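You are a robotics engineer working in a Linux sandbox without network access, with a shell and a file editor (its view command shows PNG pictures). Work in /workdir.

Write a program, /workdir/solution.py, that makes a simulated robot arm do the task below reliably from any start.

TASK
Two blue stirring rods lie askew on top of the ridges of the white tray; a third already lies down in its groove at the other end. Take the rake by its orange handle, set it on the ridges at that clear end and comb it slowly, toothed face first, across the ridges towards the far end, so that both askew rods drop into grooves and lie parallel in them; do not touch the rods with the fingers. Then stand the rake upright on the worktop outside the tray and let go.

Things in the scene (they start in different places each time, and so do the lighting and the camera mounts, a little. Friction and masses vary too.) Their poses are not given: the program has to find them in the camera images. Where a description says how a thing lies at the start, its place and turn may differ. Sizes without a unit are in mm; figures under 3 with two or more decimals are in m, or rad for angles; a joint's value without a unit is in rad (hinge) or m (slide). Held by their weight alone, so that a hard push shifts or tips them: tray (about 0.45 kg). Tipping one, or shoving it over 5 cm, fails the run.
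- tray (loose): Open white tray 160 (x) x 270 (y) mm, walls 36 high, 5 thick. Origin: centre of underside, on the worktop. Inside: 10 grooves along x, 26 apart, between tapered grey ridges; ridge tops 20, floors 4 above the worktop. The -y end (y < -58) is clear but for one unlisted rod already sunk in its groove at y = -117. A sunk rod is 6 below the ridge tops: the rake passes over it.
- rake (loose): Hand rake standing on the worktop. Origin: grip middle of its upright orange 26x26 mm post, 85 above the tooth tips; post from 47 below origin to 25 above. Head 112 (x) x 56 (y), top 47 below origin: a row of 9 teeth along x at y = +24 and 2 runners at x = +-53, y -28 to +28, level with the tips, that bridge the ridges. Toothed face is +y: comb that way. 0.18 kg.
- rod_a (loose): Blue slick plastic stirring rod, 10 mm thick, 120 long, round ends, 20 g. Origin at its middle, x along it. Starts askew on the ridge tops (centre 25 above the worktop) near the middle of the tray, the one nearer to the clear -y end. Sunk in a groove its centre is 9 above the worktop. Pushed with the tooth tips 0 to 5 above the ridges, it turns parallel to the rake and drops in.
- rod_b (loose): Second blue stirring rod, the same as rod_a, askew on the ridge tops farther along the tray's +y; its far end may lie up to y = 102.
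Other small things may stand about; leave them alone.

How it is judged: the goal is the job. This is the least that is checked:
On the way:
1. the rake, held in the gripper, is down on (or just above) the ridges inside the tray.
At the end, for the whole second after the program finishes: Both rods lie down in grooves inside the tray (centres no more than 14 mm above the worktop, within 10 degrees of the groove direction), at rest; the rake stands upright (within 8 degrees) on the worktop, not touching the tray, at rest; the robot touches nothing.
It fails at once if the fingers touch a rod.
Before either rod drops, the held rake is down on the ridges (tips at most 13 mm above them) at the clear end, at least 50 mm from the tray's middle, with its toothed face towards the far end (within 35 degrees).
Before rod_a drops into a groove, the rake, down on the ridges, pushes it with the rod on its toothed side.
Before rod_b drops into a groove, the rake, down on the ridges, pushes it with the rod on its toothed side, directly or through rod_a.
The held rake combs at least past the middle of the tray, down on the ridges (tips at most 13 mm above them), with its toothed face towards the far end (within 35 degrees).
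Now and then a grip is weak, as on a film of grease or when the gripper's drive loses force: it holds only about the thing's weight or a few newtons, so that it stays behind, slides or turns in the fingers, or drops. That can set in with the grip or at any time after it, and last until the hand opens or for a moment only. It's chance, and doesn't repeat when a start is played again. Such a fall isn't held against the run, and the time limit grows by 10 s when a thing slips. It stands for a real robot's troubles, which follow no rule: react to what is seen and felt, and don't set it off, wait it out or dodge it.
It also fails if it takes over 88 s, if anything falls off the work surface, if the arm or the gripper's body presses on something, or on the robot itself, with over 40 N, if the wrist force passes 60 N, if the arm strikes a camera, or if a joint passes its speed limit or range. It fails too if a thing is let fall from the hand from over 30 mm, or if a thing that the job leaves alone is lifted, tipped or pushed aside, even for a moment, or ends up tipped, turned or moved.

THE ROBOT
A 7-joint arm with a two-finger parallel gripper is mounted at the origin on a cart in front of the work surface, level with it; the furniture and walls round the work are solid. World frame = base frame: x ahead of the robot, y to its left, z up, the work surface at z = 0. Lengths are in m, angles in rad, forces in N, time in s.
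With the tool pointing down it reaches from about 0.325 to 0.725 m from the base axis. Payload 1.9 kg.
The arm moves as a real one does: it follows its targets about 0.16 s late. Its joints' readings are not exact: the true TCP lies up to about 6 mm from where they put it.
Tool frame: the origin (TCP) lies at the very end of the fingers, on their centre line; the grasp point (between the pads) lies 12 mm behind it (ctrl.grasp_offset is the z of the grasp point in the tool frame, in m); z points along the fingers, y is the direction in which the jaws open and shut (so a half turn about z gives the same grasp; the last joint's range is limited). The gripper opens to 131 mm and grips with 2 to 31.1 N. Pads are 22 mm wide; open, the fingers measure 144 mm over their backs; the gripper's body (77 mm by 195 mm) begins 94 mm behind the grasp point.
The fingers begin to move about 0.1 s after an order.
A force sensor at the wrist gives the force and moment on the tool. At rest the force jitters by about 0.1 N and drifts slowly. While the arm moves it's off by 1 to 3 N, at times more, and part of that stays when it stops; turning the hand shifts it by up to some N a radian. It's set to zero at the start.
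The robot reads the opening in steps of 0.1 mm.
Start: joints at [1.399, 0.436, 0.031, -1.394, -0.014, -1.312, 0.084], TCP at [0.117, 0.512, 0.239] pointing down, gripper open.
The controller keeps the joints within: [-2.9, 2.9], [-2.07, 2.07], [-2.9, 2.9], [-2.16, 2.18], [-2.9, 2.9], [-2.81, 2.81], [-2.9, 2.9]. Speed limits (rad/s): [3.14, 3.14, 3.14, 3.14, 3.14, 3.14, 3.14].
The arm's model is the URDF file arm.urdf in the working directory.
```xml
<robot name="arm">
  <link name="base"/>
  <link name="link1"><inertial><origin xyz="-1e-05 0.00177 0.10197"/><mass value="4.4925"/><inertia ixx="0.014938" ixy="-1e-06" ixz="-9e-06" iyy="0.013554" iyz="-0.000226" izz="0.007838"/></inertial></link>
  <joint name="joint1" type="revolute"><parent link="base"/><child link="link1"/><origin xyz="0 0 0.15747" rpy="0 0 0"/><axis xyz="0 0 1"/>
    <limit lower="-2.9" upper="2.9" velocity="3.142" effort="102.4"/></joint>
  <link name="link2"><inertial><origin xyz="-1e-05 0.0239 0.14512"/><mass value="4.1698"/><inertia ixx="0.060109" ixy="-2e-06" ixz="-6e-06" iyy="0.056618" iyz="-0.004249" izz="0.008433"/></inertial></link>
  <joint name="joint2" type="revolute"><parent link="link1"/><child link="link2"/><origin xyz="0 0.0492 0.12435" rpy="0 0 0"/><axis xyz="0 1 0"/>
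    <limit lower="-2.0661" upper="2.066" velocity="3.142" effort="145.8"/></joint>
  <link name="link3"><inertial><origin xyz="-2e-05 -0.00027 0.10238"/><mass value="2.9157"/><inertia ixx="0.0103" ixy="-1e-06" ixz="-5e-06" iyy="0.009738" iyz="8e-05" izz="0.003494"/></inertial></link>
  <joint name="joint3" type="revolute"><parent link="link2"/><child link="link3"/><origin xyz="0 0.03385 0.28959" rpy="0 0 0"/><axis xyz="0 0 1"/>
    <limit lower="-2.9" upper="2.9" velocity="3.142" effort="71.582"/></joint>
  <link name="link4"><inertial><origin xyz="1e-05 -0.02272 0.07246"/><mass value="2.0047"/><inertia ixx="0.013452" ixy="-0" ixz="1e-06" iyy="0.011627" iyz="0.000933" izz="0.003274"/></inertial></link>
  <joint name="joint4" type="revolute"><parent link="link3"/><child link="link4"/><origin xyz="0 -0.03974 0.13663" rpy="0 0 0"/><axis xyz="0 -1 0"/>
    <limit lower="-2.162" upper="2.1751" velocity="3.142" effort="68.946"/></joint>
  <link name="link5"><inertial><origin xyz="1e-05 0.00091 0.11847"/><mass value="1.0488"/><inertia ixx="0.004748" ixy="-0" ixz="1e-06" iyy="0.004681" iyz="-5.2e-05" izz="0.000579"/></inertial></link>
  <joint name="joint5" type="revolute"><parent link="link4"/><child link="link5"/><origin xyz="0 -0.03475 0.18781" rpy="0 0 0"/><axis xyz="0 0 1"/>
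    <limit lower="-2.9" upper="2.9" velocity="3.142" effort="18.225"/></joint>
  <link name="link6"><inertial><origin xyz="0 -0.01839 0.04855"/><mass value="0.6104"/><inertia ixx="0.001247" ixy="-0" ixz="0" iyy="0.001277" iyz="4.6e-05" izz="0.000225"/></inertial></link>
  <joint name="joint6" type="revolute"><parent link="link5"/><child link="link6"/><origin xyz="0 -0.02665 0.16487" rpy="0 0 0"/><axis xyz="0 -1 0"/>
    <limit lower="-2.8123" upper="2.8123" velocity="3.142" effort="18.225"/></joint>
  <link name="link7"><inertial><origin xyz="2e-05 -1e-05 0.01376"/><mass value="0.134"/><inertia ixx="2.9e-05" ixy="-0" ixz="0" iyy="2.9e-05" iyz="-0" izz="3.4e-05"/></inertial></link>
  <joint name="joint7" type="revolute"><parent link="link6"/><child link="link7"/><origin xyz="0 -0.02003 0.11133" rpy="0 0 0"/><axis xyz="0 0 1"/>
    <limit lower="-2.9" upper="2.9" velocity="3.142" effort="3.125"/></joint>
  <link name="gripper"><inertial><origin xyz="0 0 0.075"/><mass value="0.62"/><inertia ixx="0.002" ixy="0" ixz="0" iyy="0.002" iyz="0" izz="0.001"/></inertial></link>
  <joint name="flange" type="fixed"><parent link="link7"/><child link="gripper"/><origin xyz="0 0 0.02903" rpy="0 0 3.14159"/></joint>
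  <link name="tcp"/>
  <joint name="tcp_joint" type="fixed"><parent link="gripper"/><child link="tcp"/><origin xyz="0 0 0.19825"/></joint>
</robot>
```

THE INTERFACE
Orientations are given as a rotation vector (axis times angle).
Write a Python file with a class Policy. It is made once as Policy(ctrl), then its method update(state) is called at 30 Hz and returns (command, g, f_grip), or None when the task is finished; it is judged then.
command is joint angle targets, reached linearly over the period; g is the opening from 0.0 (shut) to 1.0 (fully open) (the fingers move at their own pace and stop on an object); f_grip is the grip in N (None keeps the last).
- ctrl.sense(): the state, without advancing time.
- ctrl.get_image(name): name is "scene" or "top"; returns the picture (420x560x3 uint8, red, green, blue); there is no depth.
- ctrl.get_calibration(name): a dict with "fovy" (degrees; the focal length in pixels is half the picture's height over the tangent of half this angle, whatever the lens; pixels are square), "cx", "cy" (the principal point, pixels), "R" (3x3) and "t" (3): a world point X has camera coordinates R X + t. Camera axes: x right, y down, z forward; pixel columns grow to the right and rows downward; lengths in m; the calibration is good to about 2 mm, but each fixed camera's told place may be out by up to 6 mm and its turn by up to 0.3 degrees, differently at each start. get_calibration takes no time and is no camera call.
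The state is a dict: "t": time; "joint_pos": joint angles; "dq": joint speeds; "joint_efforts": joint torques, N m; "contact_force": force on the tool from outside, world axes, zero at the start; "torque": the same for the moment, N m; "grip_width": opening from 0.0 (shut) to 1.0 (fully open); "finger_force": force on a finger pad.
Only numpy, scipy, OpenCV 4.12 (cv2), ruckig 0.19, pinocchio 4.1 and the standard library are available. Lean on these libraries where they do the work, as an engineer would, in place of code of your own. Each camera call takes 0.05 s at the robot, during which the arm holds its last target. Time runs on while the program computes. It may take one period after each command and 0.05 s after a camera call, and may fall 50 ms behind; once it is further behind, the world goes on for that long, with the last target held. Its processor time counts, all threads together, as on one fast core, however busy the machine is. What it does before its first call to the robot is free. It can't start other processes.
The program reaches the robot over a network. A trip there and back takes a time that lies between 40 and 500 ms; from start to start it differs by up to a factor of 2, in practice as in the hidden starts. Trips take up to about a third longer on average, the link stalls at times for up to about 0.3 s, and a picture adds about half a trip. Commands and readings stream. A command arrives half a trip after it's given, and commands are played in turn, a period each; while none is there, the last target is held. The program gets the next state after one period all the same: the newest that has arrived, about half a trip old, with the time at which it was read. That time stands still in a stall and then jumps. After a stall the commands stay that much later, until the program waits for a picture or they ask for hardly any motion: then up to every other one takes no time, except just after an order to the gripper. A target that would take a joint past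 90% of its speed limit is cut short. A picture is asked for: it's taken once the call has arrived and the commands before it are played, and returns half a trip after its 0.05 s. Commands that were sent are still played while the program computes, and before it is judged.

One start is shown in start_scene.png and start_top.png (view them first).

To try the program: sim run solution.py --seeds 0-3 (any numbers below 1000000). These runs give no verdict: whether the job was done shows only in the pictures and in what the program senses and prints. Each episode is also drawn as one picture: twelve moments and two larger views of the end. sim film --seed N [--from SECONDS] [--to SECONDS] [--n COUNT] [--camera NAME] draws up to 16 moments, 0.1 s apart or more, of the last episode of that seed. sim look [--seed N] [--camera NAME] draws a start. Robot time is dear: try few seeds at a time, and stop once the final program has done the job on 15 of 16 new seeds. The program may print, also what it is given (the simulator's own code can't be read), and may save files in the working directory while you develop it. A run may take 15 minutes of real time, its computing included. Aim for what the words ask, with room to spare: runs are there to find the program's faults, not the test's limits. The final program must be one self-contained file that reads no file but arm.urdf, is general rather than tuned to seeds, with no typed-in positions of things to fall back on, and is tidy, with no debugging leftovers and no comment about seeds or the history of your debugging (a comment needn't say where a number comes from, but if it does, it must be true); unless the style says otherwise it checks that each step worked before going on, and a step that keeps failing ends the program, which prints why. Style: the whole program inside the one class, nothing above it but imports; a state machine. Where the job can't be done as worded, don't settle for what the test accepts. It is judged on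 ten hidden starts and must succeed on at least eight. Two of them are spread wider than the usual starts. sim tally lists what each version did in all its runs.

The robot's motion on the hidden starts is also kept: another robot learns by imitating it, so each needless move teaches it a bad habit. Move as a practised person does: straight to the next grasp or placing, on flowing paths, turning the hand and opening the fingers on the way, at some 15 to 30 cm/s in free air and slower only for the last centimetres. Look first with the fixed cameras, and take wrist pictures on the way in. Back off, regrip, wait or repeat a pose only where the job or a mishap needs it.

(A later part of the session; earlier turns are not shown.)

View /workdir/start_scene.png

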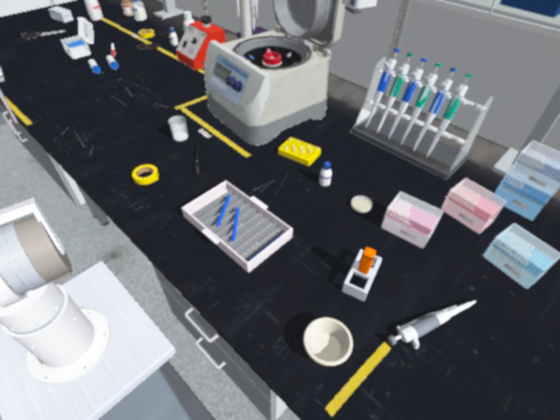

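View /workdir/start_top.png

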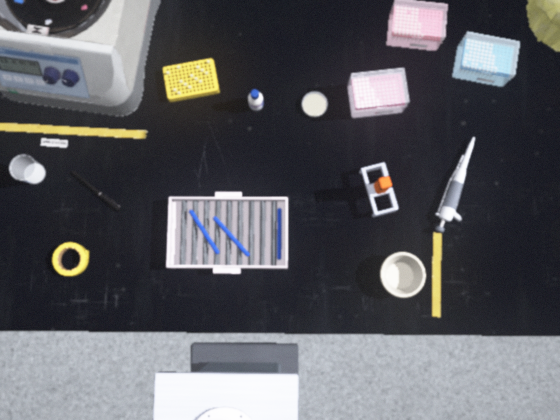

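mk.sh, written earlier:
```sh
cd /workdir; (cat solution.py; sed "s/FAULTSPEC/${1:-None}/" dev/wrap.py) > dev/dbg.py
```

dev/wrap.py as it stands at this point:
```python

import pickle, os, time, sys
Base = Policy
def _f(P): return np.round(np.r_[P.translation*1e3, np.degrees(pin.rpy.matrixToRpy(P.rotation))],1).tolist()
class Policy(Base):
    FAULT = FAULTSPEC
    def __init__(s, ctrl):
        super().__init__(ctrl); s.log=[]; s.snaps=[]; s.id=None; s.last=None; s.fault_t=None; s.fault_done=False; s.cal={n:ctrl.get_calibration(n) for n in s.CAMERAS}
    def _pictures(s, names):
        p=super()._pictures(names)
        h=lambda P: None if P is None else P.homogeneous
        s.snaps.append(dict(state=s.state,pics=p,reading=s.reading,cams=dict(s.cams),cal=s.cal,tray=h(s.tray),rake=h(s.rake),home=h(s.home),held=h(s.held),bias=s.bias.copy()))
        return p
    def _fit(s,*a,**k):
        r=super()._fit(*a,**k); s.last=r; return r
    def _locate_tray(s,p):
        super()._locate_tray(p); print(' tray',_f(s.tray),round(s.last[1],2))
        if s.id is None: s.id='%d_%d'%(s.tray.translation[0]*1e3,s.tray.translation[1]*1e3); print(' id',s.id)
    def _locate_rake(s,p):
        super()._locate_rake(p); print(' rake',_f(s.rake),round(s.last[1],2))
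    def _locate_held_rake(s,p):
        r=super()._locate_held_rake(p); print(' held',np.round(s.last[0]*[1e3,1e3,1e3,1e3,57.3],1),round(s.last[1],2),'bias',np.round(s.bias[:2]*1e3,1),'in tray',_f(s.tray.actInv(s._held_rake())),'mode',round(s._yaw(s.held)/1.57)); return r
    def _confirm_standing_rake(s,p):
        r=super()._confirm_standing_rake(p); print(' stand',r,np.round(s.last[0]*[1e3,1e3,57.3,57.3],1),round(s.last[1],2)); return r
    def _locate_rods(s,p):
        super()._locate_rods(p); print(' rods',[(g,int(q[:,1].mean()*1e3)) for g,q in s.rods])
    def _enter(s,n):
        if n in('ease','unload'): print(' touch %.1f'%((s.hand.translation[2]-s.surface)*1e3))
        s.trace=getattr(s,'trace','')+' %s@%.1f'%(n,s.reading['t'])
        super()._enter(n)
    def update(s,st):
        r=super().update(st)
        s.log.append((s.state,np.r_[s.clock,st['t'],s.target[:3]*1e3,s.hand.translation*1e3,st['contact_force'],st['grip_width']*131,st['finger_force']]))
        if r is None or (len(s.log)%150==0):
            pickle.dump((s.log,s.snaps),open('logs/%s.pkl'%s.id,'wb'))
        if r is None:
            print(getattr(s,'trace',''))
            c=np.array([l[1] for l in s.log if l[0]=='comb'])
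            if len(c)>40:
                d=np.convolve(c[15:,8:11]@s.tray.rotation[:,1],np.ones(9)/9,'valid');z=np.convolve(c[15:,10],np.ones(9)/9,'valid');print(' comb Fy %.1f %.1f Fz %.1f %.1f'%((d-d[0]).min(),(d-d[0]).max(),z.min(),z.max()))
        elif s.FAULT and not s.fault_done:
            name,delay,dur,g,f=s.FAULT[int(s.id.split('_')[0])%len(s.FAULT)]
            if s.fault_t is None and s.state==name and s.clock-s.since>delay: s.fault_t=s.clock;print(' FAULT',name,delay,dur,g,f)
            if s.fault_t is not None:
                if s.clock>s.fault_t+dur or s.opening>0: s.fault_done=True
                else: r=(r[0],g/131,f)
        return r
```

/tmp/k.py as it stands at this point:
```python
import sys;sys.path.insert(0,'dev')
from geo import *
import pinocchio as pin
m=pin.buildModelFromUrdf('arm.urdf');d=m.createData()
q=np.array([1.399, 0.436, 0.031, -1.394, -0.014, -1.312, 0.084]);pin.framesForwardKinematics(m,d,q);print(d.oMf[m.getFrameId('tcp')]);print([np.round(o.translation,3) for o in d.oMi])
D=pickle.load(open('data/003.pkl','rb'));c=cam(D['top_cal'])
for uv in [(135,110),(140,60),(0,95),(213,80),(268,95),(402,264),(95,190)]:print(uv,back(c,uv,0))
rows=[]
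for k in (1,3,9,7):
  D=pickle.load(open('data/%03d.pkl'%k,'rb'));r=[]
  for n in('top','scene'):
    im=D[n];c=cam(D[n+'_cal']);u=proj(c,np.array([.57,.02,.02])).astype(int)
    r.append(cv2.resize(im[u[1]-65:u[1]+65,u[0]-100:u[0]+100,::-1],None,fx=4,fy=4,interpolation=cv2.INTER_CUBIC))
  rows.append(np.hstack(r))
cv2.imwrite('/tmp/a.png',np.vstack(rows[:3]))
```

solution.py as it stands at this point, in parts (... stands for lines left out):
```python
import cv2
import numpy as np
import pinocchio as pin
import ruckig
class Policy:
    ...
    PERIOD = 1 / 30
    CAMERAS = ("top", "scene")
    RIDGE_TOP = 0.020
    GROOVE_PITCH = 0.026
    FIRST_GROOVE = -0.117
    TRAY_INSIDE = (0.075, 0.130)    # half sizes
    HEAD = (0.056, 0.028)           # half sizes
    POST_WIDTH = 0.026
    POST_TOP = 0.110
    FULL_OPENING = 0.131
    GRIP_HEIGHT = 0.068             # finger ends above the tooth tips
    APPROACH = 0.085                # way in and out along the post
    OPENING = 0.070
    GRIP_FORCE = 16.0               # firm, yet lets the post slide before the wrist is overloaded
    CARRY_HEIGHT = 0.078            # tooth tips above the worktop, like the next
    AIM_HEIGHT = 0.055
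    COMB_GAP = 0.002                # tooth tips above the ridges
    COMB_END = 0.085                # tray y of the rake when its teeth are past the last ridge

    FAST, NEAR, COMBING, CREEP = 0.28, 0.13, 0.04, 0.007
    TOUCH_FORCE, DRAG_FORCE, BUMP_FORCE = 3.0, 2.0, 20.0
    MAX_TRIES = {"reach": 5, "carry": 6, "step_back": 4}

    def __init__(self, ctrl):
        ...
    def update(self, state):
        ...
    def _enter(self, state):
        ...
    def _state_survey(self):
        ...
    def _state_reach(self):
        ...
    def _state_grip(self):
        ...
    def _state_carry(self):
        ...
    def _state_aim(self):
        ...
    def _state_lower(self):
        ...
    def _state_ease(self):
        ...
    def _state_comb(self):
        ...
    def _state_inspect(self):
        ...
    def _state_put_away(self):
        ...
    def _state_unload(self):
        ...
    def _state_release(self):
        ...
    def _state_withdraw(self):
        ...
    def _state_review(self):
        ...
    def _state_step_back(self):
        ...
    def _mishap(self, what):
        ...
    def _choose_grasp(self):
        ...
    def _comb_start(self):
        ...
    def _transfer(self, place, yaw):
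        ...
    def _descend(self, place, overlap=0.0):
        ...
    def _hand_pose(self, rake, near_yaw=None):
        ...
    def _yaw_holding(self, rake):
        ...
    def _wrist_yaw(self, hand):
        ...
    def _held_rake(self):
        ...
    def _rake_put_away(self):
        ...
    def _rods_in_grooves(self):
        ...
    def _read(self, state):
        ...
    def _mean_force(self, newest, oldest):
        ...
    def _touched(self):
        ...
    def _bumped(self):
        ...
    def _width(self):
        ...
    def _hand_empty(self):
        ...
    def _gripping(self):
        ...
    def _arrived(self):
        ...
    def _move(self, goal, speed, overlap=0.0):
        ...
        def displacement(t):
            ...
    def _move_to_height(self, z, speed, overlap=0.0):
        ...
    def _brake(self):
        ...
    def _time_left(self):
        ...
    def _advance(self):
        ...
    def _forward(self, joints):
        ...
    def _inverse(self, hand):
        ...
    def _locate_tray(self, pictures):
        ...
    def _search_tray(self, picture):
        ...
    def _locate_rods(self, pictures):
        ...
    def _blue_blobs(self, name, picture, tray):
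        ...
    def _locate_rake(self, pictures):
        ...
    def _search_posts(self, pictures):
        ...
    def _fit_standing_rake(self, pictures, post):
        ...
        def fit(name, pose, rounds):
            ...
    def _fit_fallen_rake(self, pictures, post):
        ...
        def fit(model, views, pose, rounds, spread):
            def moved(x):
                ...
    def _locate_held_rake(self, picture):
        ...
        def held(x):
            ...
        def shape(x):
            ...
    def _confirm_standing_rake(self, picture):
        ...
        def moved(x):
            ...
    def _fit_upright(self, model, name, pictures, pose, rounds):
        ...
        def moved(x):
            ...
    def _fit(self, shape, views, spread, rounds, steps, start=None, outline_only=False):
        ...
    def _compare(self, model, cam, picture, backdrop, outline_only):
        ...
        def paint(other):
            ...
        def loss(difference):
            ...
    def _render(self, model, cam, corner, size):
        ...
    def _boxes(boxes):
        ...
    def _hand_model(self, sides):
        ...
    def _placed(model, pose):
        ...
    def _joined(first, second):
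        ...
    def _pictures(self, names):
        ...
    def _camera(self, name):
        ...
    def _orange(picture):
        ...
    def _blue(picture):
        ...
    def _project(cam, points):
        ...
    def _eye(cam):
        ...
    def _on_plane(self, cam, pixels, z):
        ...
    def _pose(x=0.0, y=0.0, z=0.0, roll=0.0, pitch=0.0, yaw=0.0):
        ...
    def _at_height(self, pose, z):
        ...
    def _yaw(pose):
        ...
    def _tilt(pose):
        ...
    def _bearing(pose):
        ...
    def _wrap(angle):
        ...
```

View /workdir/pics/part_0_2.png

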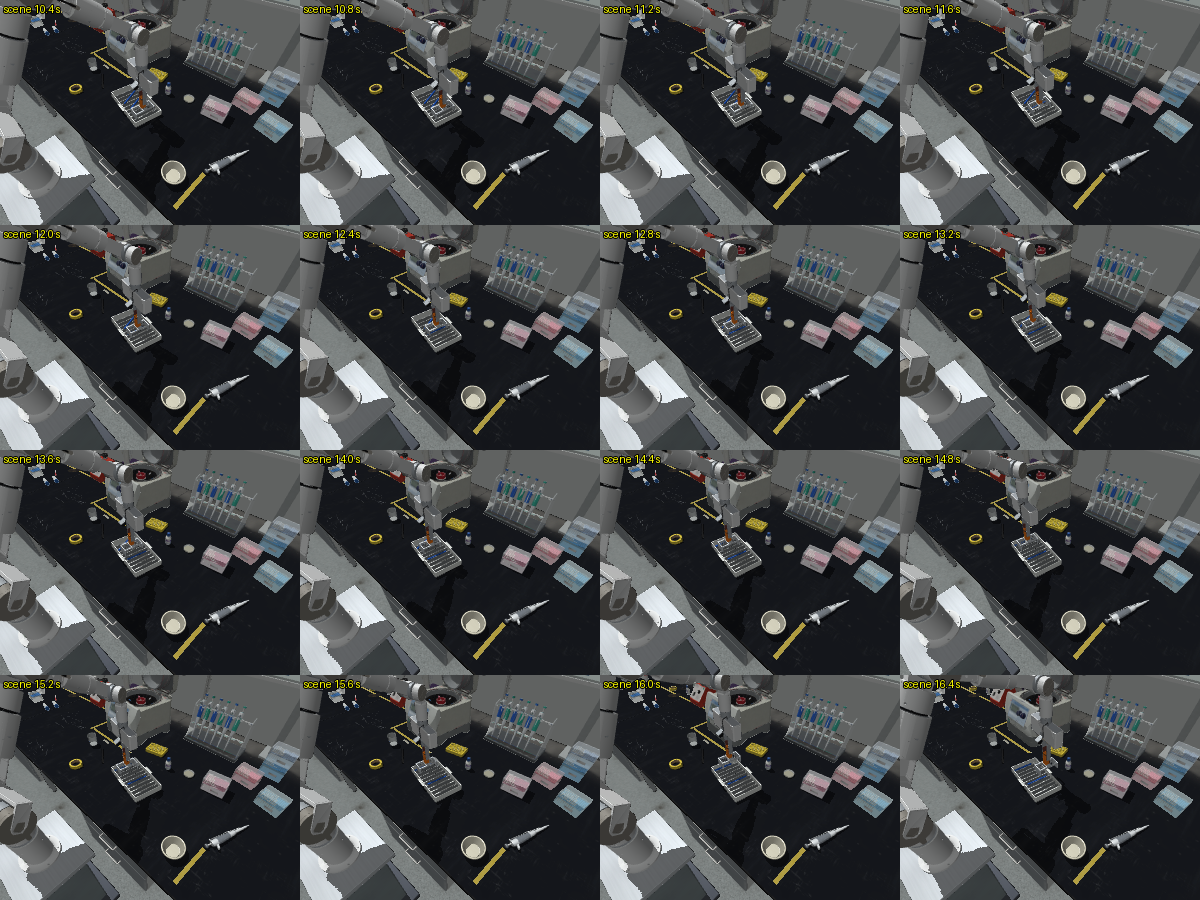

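```bash
cd /workdir; sed -i 's/COMB_END = 0.085 /COMB_END = 0.087 /' solution.py
# fault = (state, delay, duration, opening mm, force), picked by tray x mod n
python3 -c "print([x%4 for x in (494,653,467,626,511,540,559)])"
sh dev/mk.sh "[('carry',0.0,9,27.5,2),('carry',1.2,9,27.5,2),('comb',1.5,9,0,2),('put_away',0.9,9,27.5,2)]"; sim run dev/dbg.py --seeds 5-8
```

```text
[2, 1, 3, 2, 3, 0, 3]
seed 5: ran (37.66 s, 1.53 s of it while the program computed)
  peaks (forces smoothed over 0.04 s; joint_speed as a share of its limit): {'wrist_N': 8.28, 'joint_speed': 0.84}
  printed:
     tray [653.6, 37.6, 0.0, 0.0, -0.0, 0.4] 0.16
     id 653_37
     rake [625.2, -201.8, 0.0, 0.0, -0.0, 160.7] 0.23
     rods [(0, -115), (None, -7), (None, 56), (None, 61), (None, 0), (0, -112)]
     FAULT carry 1.2 9 27.5 2
     held [-4.2  3.7  0.5  0.7  1.2] 0.57 bias [-4.8  3.6] in tray [-4.2, -86.5, 56.4, -0.0, -0.1, -0.0] mode 1
    Recovering: the rake does not sit well in the hand.
     stand False [-0.  0. -0. -0.] 1.0
     tray [654.2, 37.5, 0.0, 0.0, -0.0, 0.2] 0.3
     rake [631.4, -136.3, 18.7, -0.2, -19.8, 105.9] 0.24
     rods [(0, -115), (None, -7), (None, 56), (None, 62), (None, 0)]
     held [ 1.2  4.2  2.4  1.3 -0.3] 0.13 bias [0.1 3.3] in tray [7.7, -89.0, 56.5, 0.0, -0.1, -0.0] mode 0
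     touch 0.6
     rods []
     held [-1.5  3.3 -0.1  0.1 -1. ] 0.11 bias [-1.3  3.2] in tray [-1.7, 87.4, 21.9, 0.1, 0.0, 0.0] mode 0
     touch 0.5
     stand True [ 2.4  3.2  0.8 -0.8] 0.09
     rods [(2, -69), (9, 120), (9, 116)]
    Done: the rods lie in grooves and the rake stands on the worktop.
     reach@0.7 grip@5.4 carry@6.0 aim@8.9 lower@9.2 release@11.6 withdraw@11.9 review@12.9 step_back@13.4 survey@15.7 reach@16.3 grip@20.3 carry@20.9 aim@23.1 lower@23.4 ease@25.0 comb@25.8 inspect@30.5 put_away@30.8 unload@34.1 release@34.1 withdraw@34.8 review@35.7 done@36.3
     comb Fy -2.0 0.1 Fz -1.9 -0.7
seed 6: ran (35.91 s, 0.75 s of it while the program computed)
  peaks (forces smoothed over 0.04 s; joint_speed as a share of its limit): {'wrist_N': 10.21, 'joint_speed': 0.69}
  printed:
     tray [467.1, 22.8, 0.0, 0.0, 0.0, -4.2] 0.09
     id 467_22
     rake [436.1, -304.6, 0.0, 0.0, -0.0, 131.7] 0.24
     rods [(None, -3), (None, 47), (0, -116), (None, 55), (None, 4), (0, -113)]
     held [  0.4   3.1 -14.6  36.4  19.8] 0.55 bias [0.4 3.1] in tray [0.7, -42.8, 23.9, 19.8, -0.1, -0.0] mode 1
    Recovering: the rake does not sit well in the hand.
     stand True [ 4.3  3.6  1.7 -1.1] 0.17
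     held [ 2.6  4.6 -1.4  0.7  0.4] 0.12 bias [2.1 4.2] in tray [0.3, -81.3, 55.1, 0.0, -0.0, -0.0] mode 0
     touch -0.1
     rods [(5, 12), (0, -113)]
     held [ 0.5  4.1 -1.2 -0.1  0.1] 0.11 bias [0.6 4.2] in tray [-2.8, 86.6, 22.0, -0.0, 0.0, 0.0] mode 0
     FAULT put_away 0.9 9 27.5 2
     touch -6.7
     stand False [0. 0. 0. 0.] 1.0
    Gave up in state 'survey': the tray is not found in the top picture.
     reach@0.4 grip@5.4 carry@6.1 aim@8.7 lower@9.0 release@11.6 withdraw@12.0 review@12.8 reach@13.3 grip@15.4 carry@16.1 aim@17.0 lower@17.4 ease@18.9 comb@19.5 inspect@24.0 put_away@24.4 unload@28.9 release@28.9 withdraw@29.4 review@30.4 step_back@31.0 survey@33.8
     comb Fy -0.6 0.2 Fz -2.3 -1.6
seed 7: ran (35.24 s, 1.5 s of it while the program computed)
  peaks (forces smoothed over 0.04 s; joint_speed as a share of its limit): {'wrist_N': 11.17, 'joint_speed': 0.33}
  printed:
     tray [494.5, 84.3, 0.0, 0.0, -0.0, 0.3] 0.11
     id 494_84
     rake [665.4, -131.9, 0.0, 0.0, -0.0, 33.1] 0.14
     rods [(None, -5), (0, -116), (None, 49), (None, 58), (None, 1)]
     held [ 2.   5.9 -2.   1.8  1.6] 0.11 bias [0.3 4.4] in tray [-0.8, -79.3, 56.8, 0.0, -0.2, -0.1] mode 0
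     touch -0.2
     FAULT comb 1.5 9 0 2
    Recovering: the grip gave way while combing.
     stand False [-9.1  5.3 -9.3 13.8] 0.52
     tray [494.4, 84.3, 0.0, 0.0, -0.0, 0.3] 0.13
     rake [491.6, 73.2, 18.7, 0.0, -0.2, 0.5] 0.38
     rods [(0, -116), (None, 57), (None, 80)]
     held [0.1 4.2 1.2 0.5 1. ] 0.09 bias [-0.5  3.8] in tray [0.6, -82.5, 55.4, 0.0, -0.0, 0.0] mode 0
     touch -1.3
     rods [(5, 14)]
     held [-1.7  3.3 -0.2  1.   2.2] 0.07 bias [-3.   2.3] in tray [-2.7, 85.1, 22.0, -0.0, 0.0, 0.0] mode 0
     touch 0.2
     stand True [1.9 0.9 0.3 0.8] 0.1
     rods [(5, 16), (9, 124), (9, 122), (5, 14)]
    Done: the rods lie in grooves and the rake stands on the worktop.
     reach@0.4 grip@5.0 carry@5.6 aim@7.5 lower@7.7 ease@9.3 comb@9.9 release@11.8 withdraw@12.4 review@13.3 step_back@13.9 survey@15.6 reach@16.1 grip@19.2 carry@19.7 aim@21.0 lower@21.3 ease@23.0 comb@23.6 inspect@28.1 put_away@28.4 unload@31.8 release@31.8 withdraw@32.5 review@33.4 done@33.9
     comb Fy -0.3 0.5 Fz -2.5 -1.8
seed 8: ran (28.77 s, 0.53 s of it while the program computed)
  peaks (forces smoothed over 0.04 s; joint_speed as a share of its limit): {'wrist_N': 12.05, 'joint_speed': 0.26}
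  printed:
     tray [540.5, 36.9, 0.0, 0.0, 0.0, -13.1] 0.07
     id 540_36
     rake [509.3, -200.4, 0.0, 0.0, 0.0, -2.7] 0.16
     rods [(None, 49), (None, -4), (0, -116), (None, 59), (None, 4)]
     FAULT carry 0.0 9 27.5 2
     held [-0.4  0.3 -0.3 -0.8 -0.8] 0.73 bias [0. 0.] in tray [0.4, -84.9, 55.7, 0.0, -0.0, -0.1] mode 0
    Recovering: the rake is not seen in the hand.
     stand True [ 2.1  2.6 -1.2 -0.9] 0.12
     held [ 2.   3.4 -4.1  0.5  1.9] 0.12 bias [1.  3.2] in tray [-3.4, -81.8, 55.7, 0.0, -0.0, -0.1] mode 0
     touch -0.1
     rods [(5, 11)]
     held [ 0.3  1.4 -1.3  0.3  1.2] 0.1 bias [-0.2  1.4] in tray [-2.2, 84.7, 21.9, -0.0, 0.0, 0.0] mode 0
     touch 0.3
     stand True [ 7.4  1.1  0.2 -2.8] 0.12
     rods [(9, 125), (5, 9), (0, -116), (9, 122), (5, 11)]
    Done: the rods lie in grooves and the rake stands on the worktop.
     reach@0.6 grip@5.2 carry@5.9 aim@7.6 release@8.0 withdraw@8.4 review@9.1 reach@9.8 grip@11.4 carry@12.2 aim@13.9 lower@14.2 ease@15.8 comb@16.6 inspect@21.2 put_away@21.6 unload@24.9 release@24.9 withdraw@25.6 review@26.6 done@27.4
     comb Fy -0.7 0.1 Fz -1.8 -1.3
seed 5 drawn, picture: /workdir/pics/film_22_5.png
seed 6 drawn, picture: /workdir/pics/film_22_6.png
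seed 7 drawn, picture: /workdir/pics/film_22_7.png
seed 8 drawn, picture: /workdir/pics/film_22_8.png
4 run
```

View /workdir/pics/film_22_5.png

View /workdir/pics/film_22_6.png

```bash
cd /workdir; cat > dev/show.py <<'E'
import sys,pickle,cv2,numpy as np;sys.path.insert(0,'.')
from solution import Policy as P
rows=[]
for id in sys.argv[1:]:
    log,sn=pickle.load(open('logs/%s.pkl'%id,'rb'));T=sn[-1]['tray']
    for s in sn:
        for n,im in s['pics'].items():
            u=P._project(s['cams'][n],T[:3,3]+[0,-.06,.04]).round()
            a=cv2.resize(cv2.getRectSubPix(im,(201,141),tuple(u))[:,:,::-1],None,fx=2.4,fy=2.4,interpolation=cv2.INTER_CUBIC);cv2.putText(a,id+s['state'],(5,20),0,.7,(0,255,255),2);rows.append(a)
while len(rows)%4:rows.append(rows[0]*0)
cv2.imwrite('/tmp/a.png',np.vstack([np.hstack(rows[i:i+4]) for i in range(0,len(rows),4)]))
E
python3 dev/show.py 653_37 467_22
python3 - <<'E'
import pickle,numpy as np
np.set_printoptions(suppress=True,linewidth=200,precision=1)
log,sn=pickle.load(open('/workdir/logs/467_22.pkl','rb'))
for s,r in log[135:300:4]:print(s,r)
E
```

View /tmp/a.png

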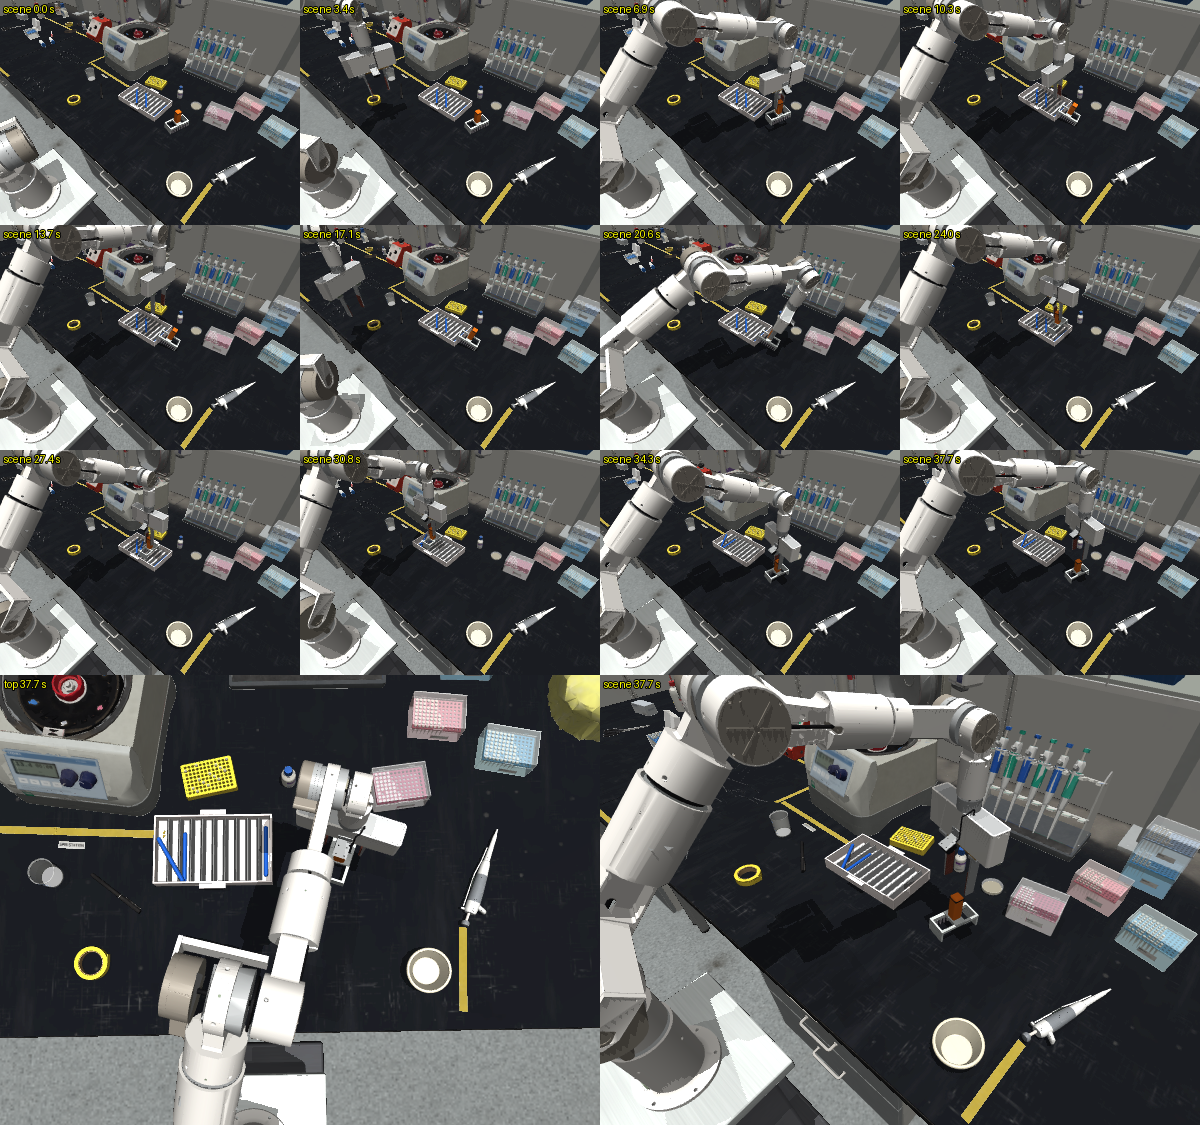

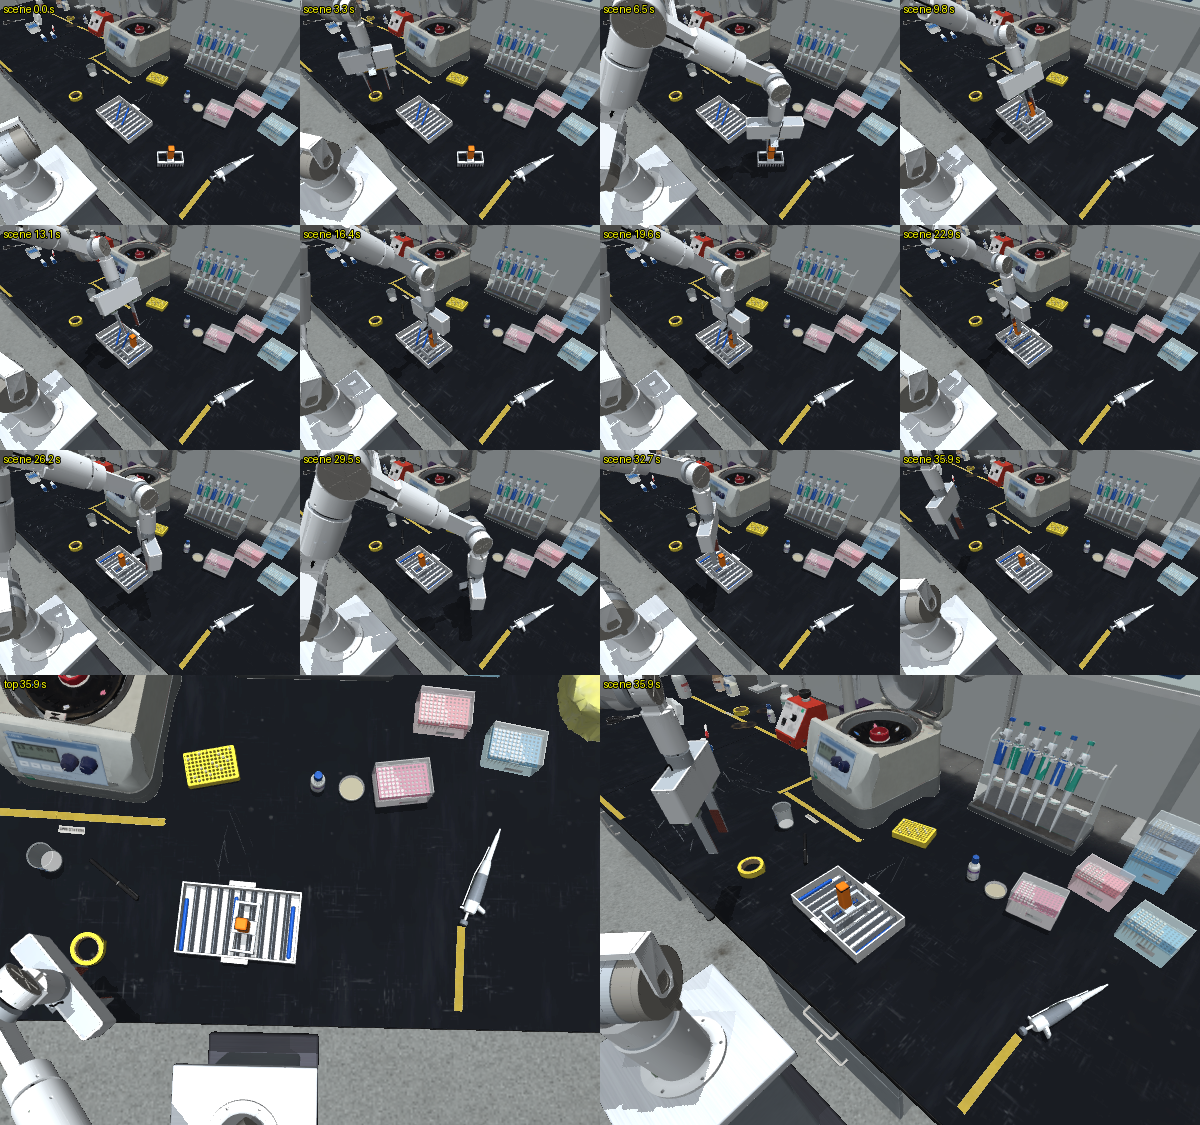

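```text
grip [   4.5    5.5  436.1 -304.6   68.   436.5 -303.7  110.5    0.6   -0.5    0.6   70.     0. ]
grip [   4.7    5.6  436.1 -304.6   68.   436.6 -303.7   93.2    0.6   -0.2    0.9   70.     0. ]
grip [   4.8    5.7  436.1 -304.6   68.   436.3 -303.6   78.1    0.     0.1    0.5   70.     0. ]
grip [   4.9    5.9  436.1 -304.6   68.   436.1 -303.9   69.3    0.2   -0.1   -0.3   65.4    0. ]
grip [   5.1    6.   436.1 -304.6   68.   436.6 -304.4   68.6    0.2   -0.1    0.    39.8    0. ]
carry [   5.2    6.1  436.1 -304.6   68.8  436.5 -304.4   68.5    0.1    0.2    1.9   25.8   16. ]
carry [   5.3    6.3  436.1 -304.6   78.5  436.5 -304.4   68.5    0.     0.4    2.1   25.8   16. ]
carry [   5.5    6.4  436.1 -304.6  100.9  436.5 -304.4   68.5   -0.     0.7    3.    25.8   16. ]
carry [   5.6    6.5  436.2 -304.   126.1  436.4 -304.4   68.5    0.8    0.1    1.4   25.8   16. ]
carry [   5.7    6.7  436.8 -298.2  142.4  433.1 -303.    73.4   -0.6   -0.2   -3.6   25.8   16. ]
carry [   5.9    6.8  438.3 -283.6  146.   435.5 -304.6   93.8    0.8   -0.6   -1.    25.8   16. ]
carry [   6.     6.9  440.3 -263.   146.1  435.5 -304.9  118.3    0.7   -0.7   -1.1   25.8   16. ]
carry [   6.1    7.1  442.5 -241.6  146.1  435.9 -301.4  138.4   -0.2   -0.1   -0.9   25.8   16. ]
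carry [   6.3    7.2  444.7 -220.1  146.2  437.7 -289.   145.4    1.1   -1.2   -2.4   25.8   16. ]
carry [   6.4    7.3  446.9 -198.7  146.2  438.9 -271.7  146.3    0.     0.5   -1.    25.8   16. ]
carry [   6.5    7.5  449.1 -177.3  146.3  441.4 -249.4  146.8    0.    -1.3   -2.2   25.8   16. ]
carry [   6.7    7.6  451.3 -155.9  146.3  443.7 -228.   147.    -1.3   -1.8   -1.6   25.8   16. ]
carry [   6.8    7.7  453.4 -134.5  146.4  446.  -206.6  147.1    0.2   -1.3   -1.    25.8   16. ]
carry [   6.9    7.8  455.6 -113.   146.4  448.1 -186.6  147.3    0.    -1.1   -1.2   25.8   16. ]
carry [   7.1    8.   457.8  -91.7  146.5  450.7 -162.5  147.4    0.5   -1.3   -3.    25.8   16. ]
carry [   7.2    8.1  459.7  -73.   144.3  452.8 -142.5  147.5   -0.6   -1.2   -1.6   25.8   16. ]
carry [   7.3    8.3  460.8  -62.3  134.3  455.2 -119.7  147.6    0.4   -1.    -3.2   25.8   16. ]
carry [   7.5    8.4  461.1  -59.7  125.1  457.  -102.3  147.7   -1.5   -1.6   -2.    25.8   16. ]
carry [  7.6   8.5 461.1 -59.6 123.5 460.  -79.  146.2  -0.8  -0.3  -1.4  25.8  16. ]
carry [  7.7   8.7 461.1 -59.6 123.5 461.5 -66.8 139.5  -0.3  -1.   -1.1  25.8  16. ]
lower [  7.9   9.1 461.1 -59.7 123.6 461.3 -60.5 124.5  -0.3  -0.8  -2.1  25.8  16. ]
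lower [  8.    9.2 461.  -60.3 124.8 461.2 -60.1 124.1  -0.4  -1.1  -2.1  25.8  16. ]
lower [  8.1   9.3 460.9 -61.5 127.1 461.1 -60.2 123.8  -0.2  -1.4  -1.9  25.8  16. ]
lower [  8.3   9.5 460.7 -62.8 129.3 460.6 -61.5 123.8  -0.5  -1.4  -2.1  25.8  16. ]
lower [  8.4   9.6 460.6 -63.8 131.2 460.7 -61.6 125.2  -0.1  -0.9  -2.6  25.8  16. ]
lower [  8.5   9.7 460.6 -64.1 131.5 460.8 -61.8 128.1  -0.9  -0.9  -2.5  25.8  16. ]
lower [  8.7   9.8 460.6 -64.1 130.6 460.9 -61.7 129.7  -0.8  -0.7  -2.2  25.8  16. ]
lower [  8.8  10.  460.6 -64.1 129.7 461.3 -61.4 130.6  -0.5  -0.6  -2.4  25.8  16. ]
lower [  8.9  10.1 460.6 -64.1 128.7 461.1 -62.9 130.8  -0.4  -0.8  -1.6  25.8  16. ]
lower [  9.1  10.3 460.6 -64.1 127.8 460.6 -64.  130.2  -0.4  -0.9  -1.9  25.8  16. ]
lower [  9.2  10.4 460.6 -64.1 126.9 460.6 -64.2 129.3  -0.7  -1.   -1.8  25.8  16. ]
lower [  9.3  10.5 460.6 -64.1 125.9 460.6 -64.2 128.7  -0.5  -0.7  -1.8  25.8  16. ]
lower [  9.5  10.7 460.6 -64.1 125.  460.6 -64.1 127.4  -0.6  -1.2  -1.8  25.8  16. ]
lower [  9.6  10.8 460.6 -64.1 124.1 460.6 -64.1 126.9  -0.7  -1.2  -1.7  25.8  16. ]
lower [  9.7  10.9 460.6 -64.1 123.1 460.6 -64.1 126.1  -0.9  -1.2  -1.7  25.8  16. ]
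lower [  9.9  11.1 460.6 -64.1 122.2 460.6 -64.1 125.1  -0.8  -1.   -1.7  25.8  16. ]
lower [ 10.   11.2 460.6 -64.1 121.3 460.6 -64.1 124.3  -0.3  -1.3  -2.   25.8  16. ]
```

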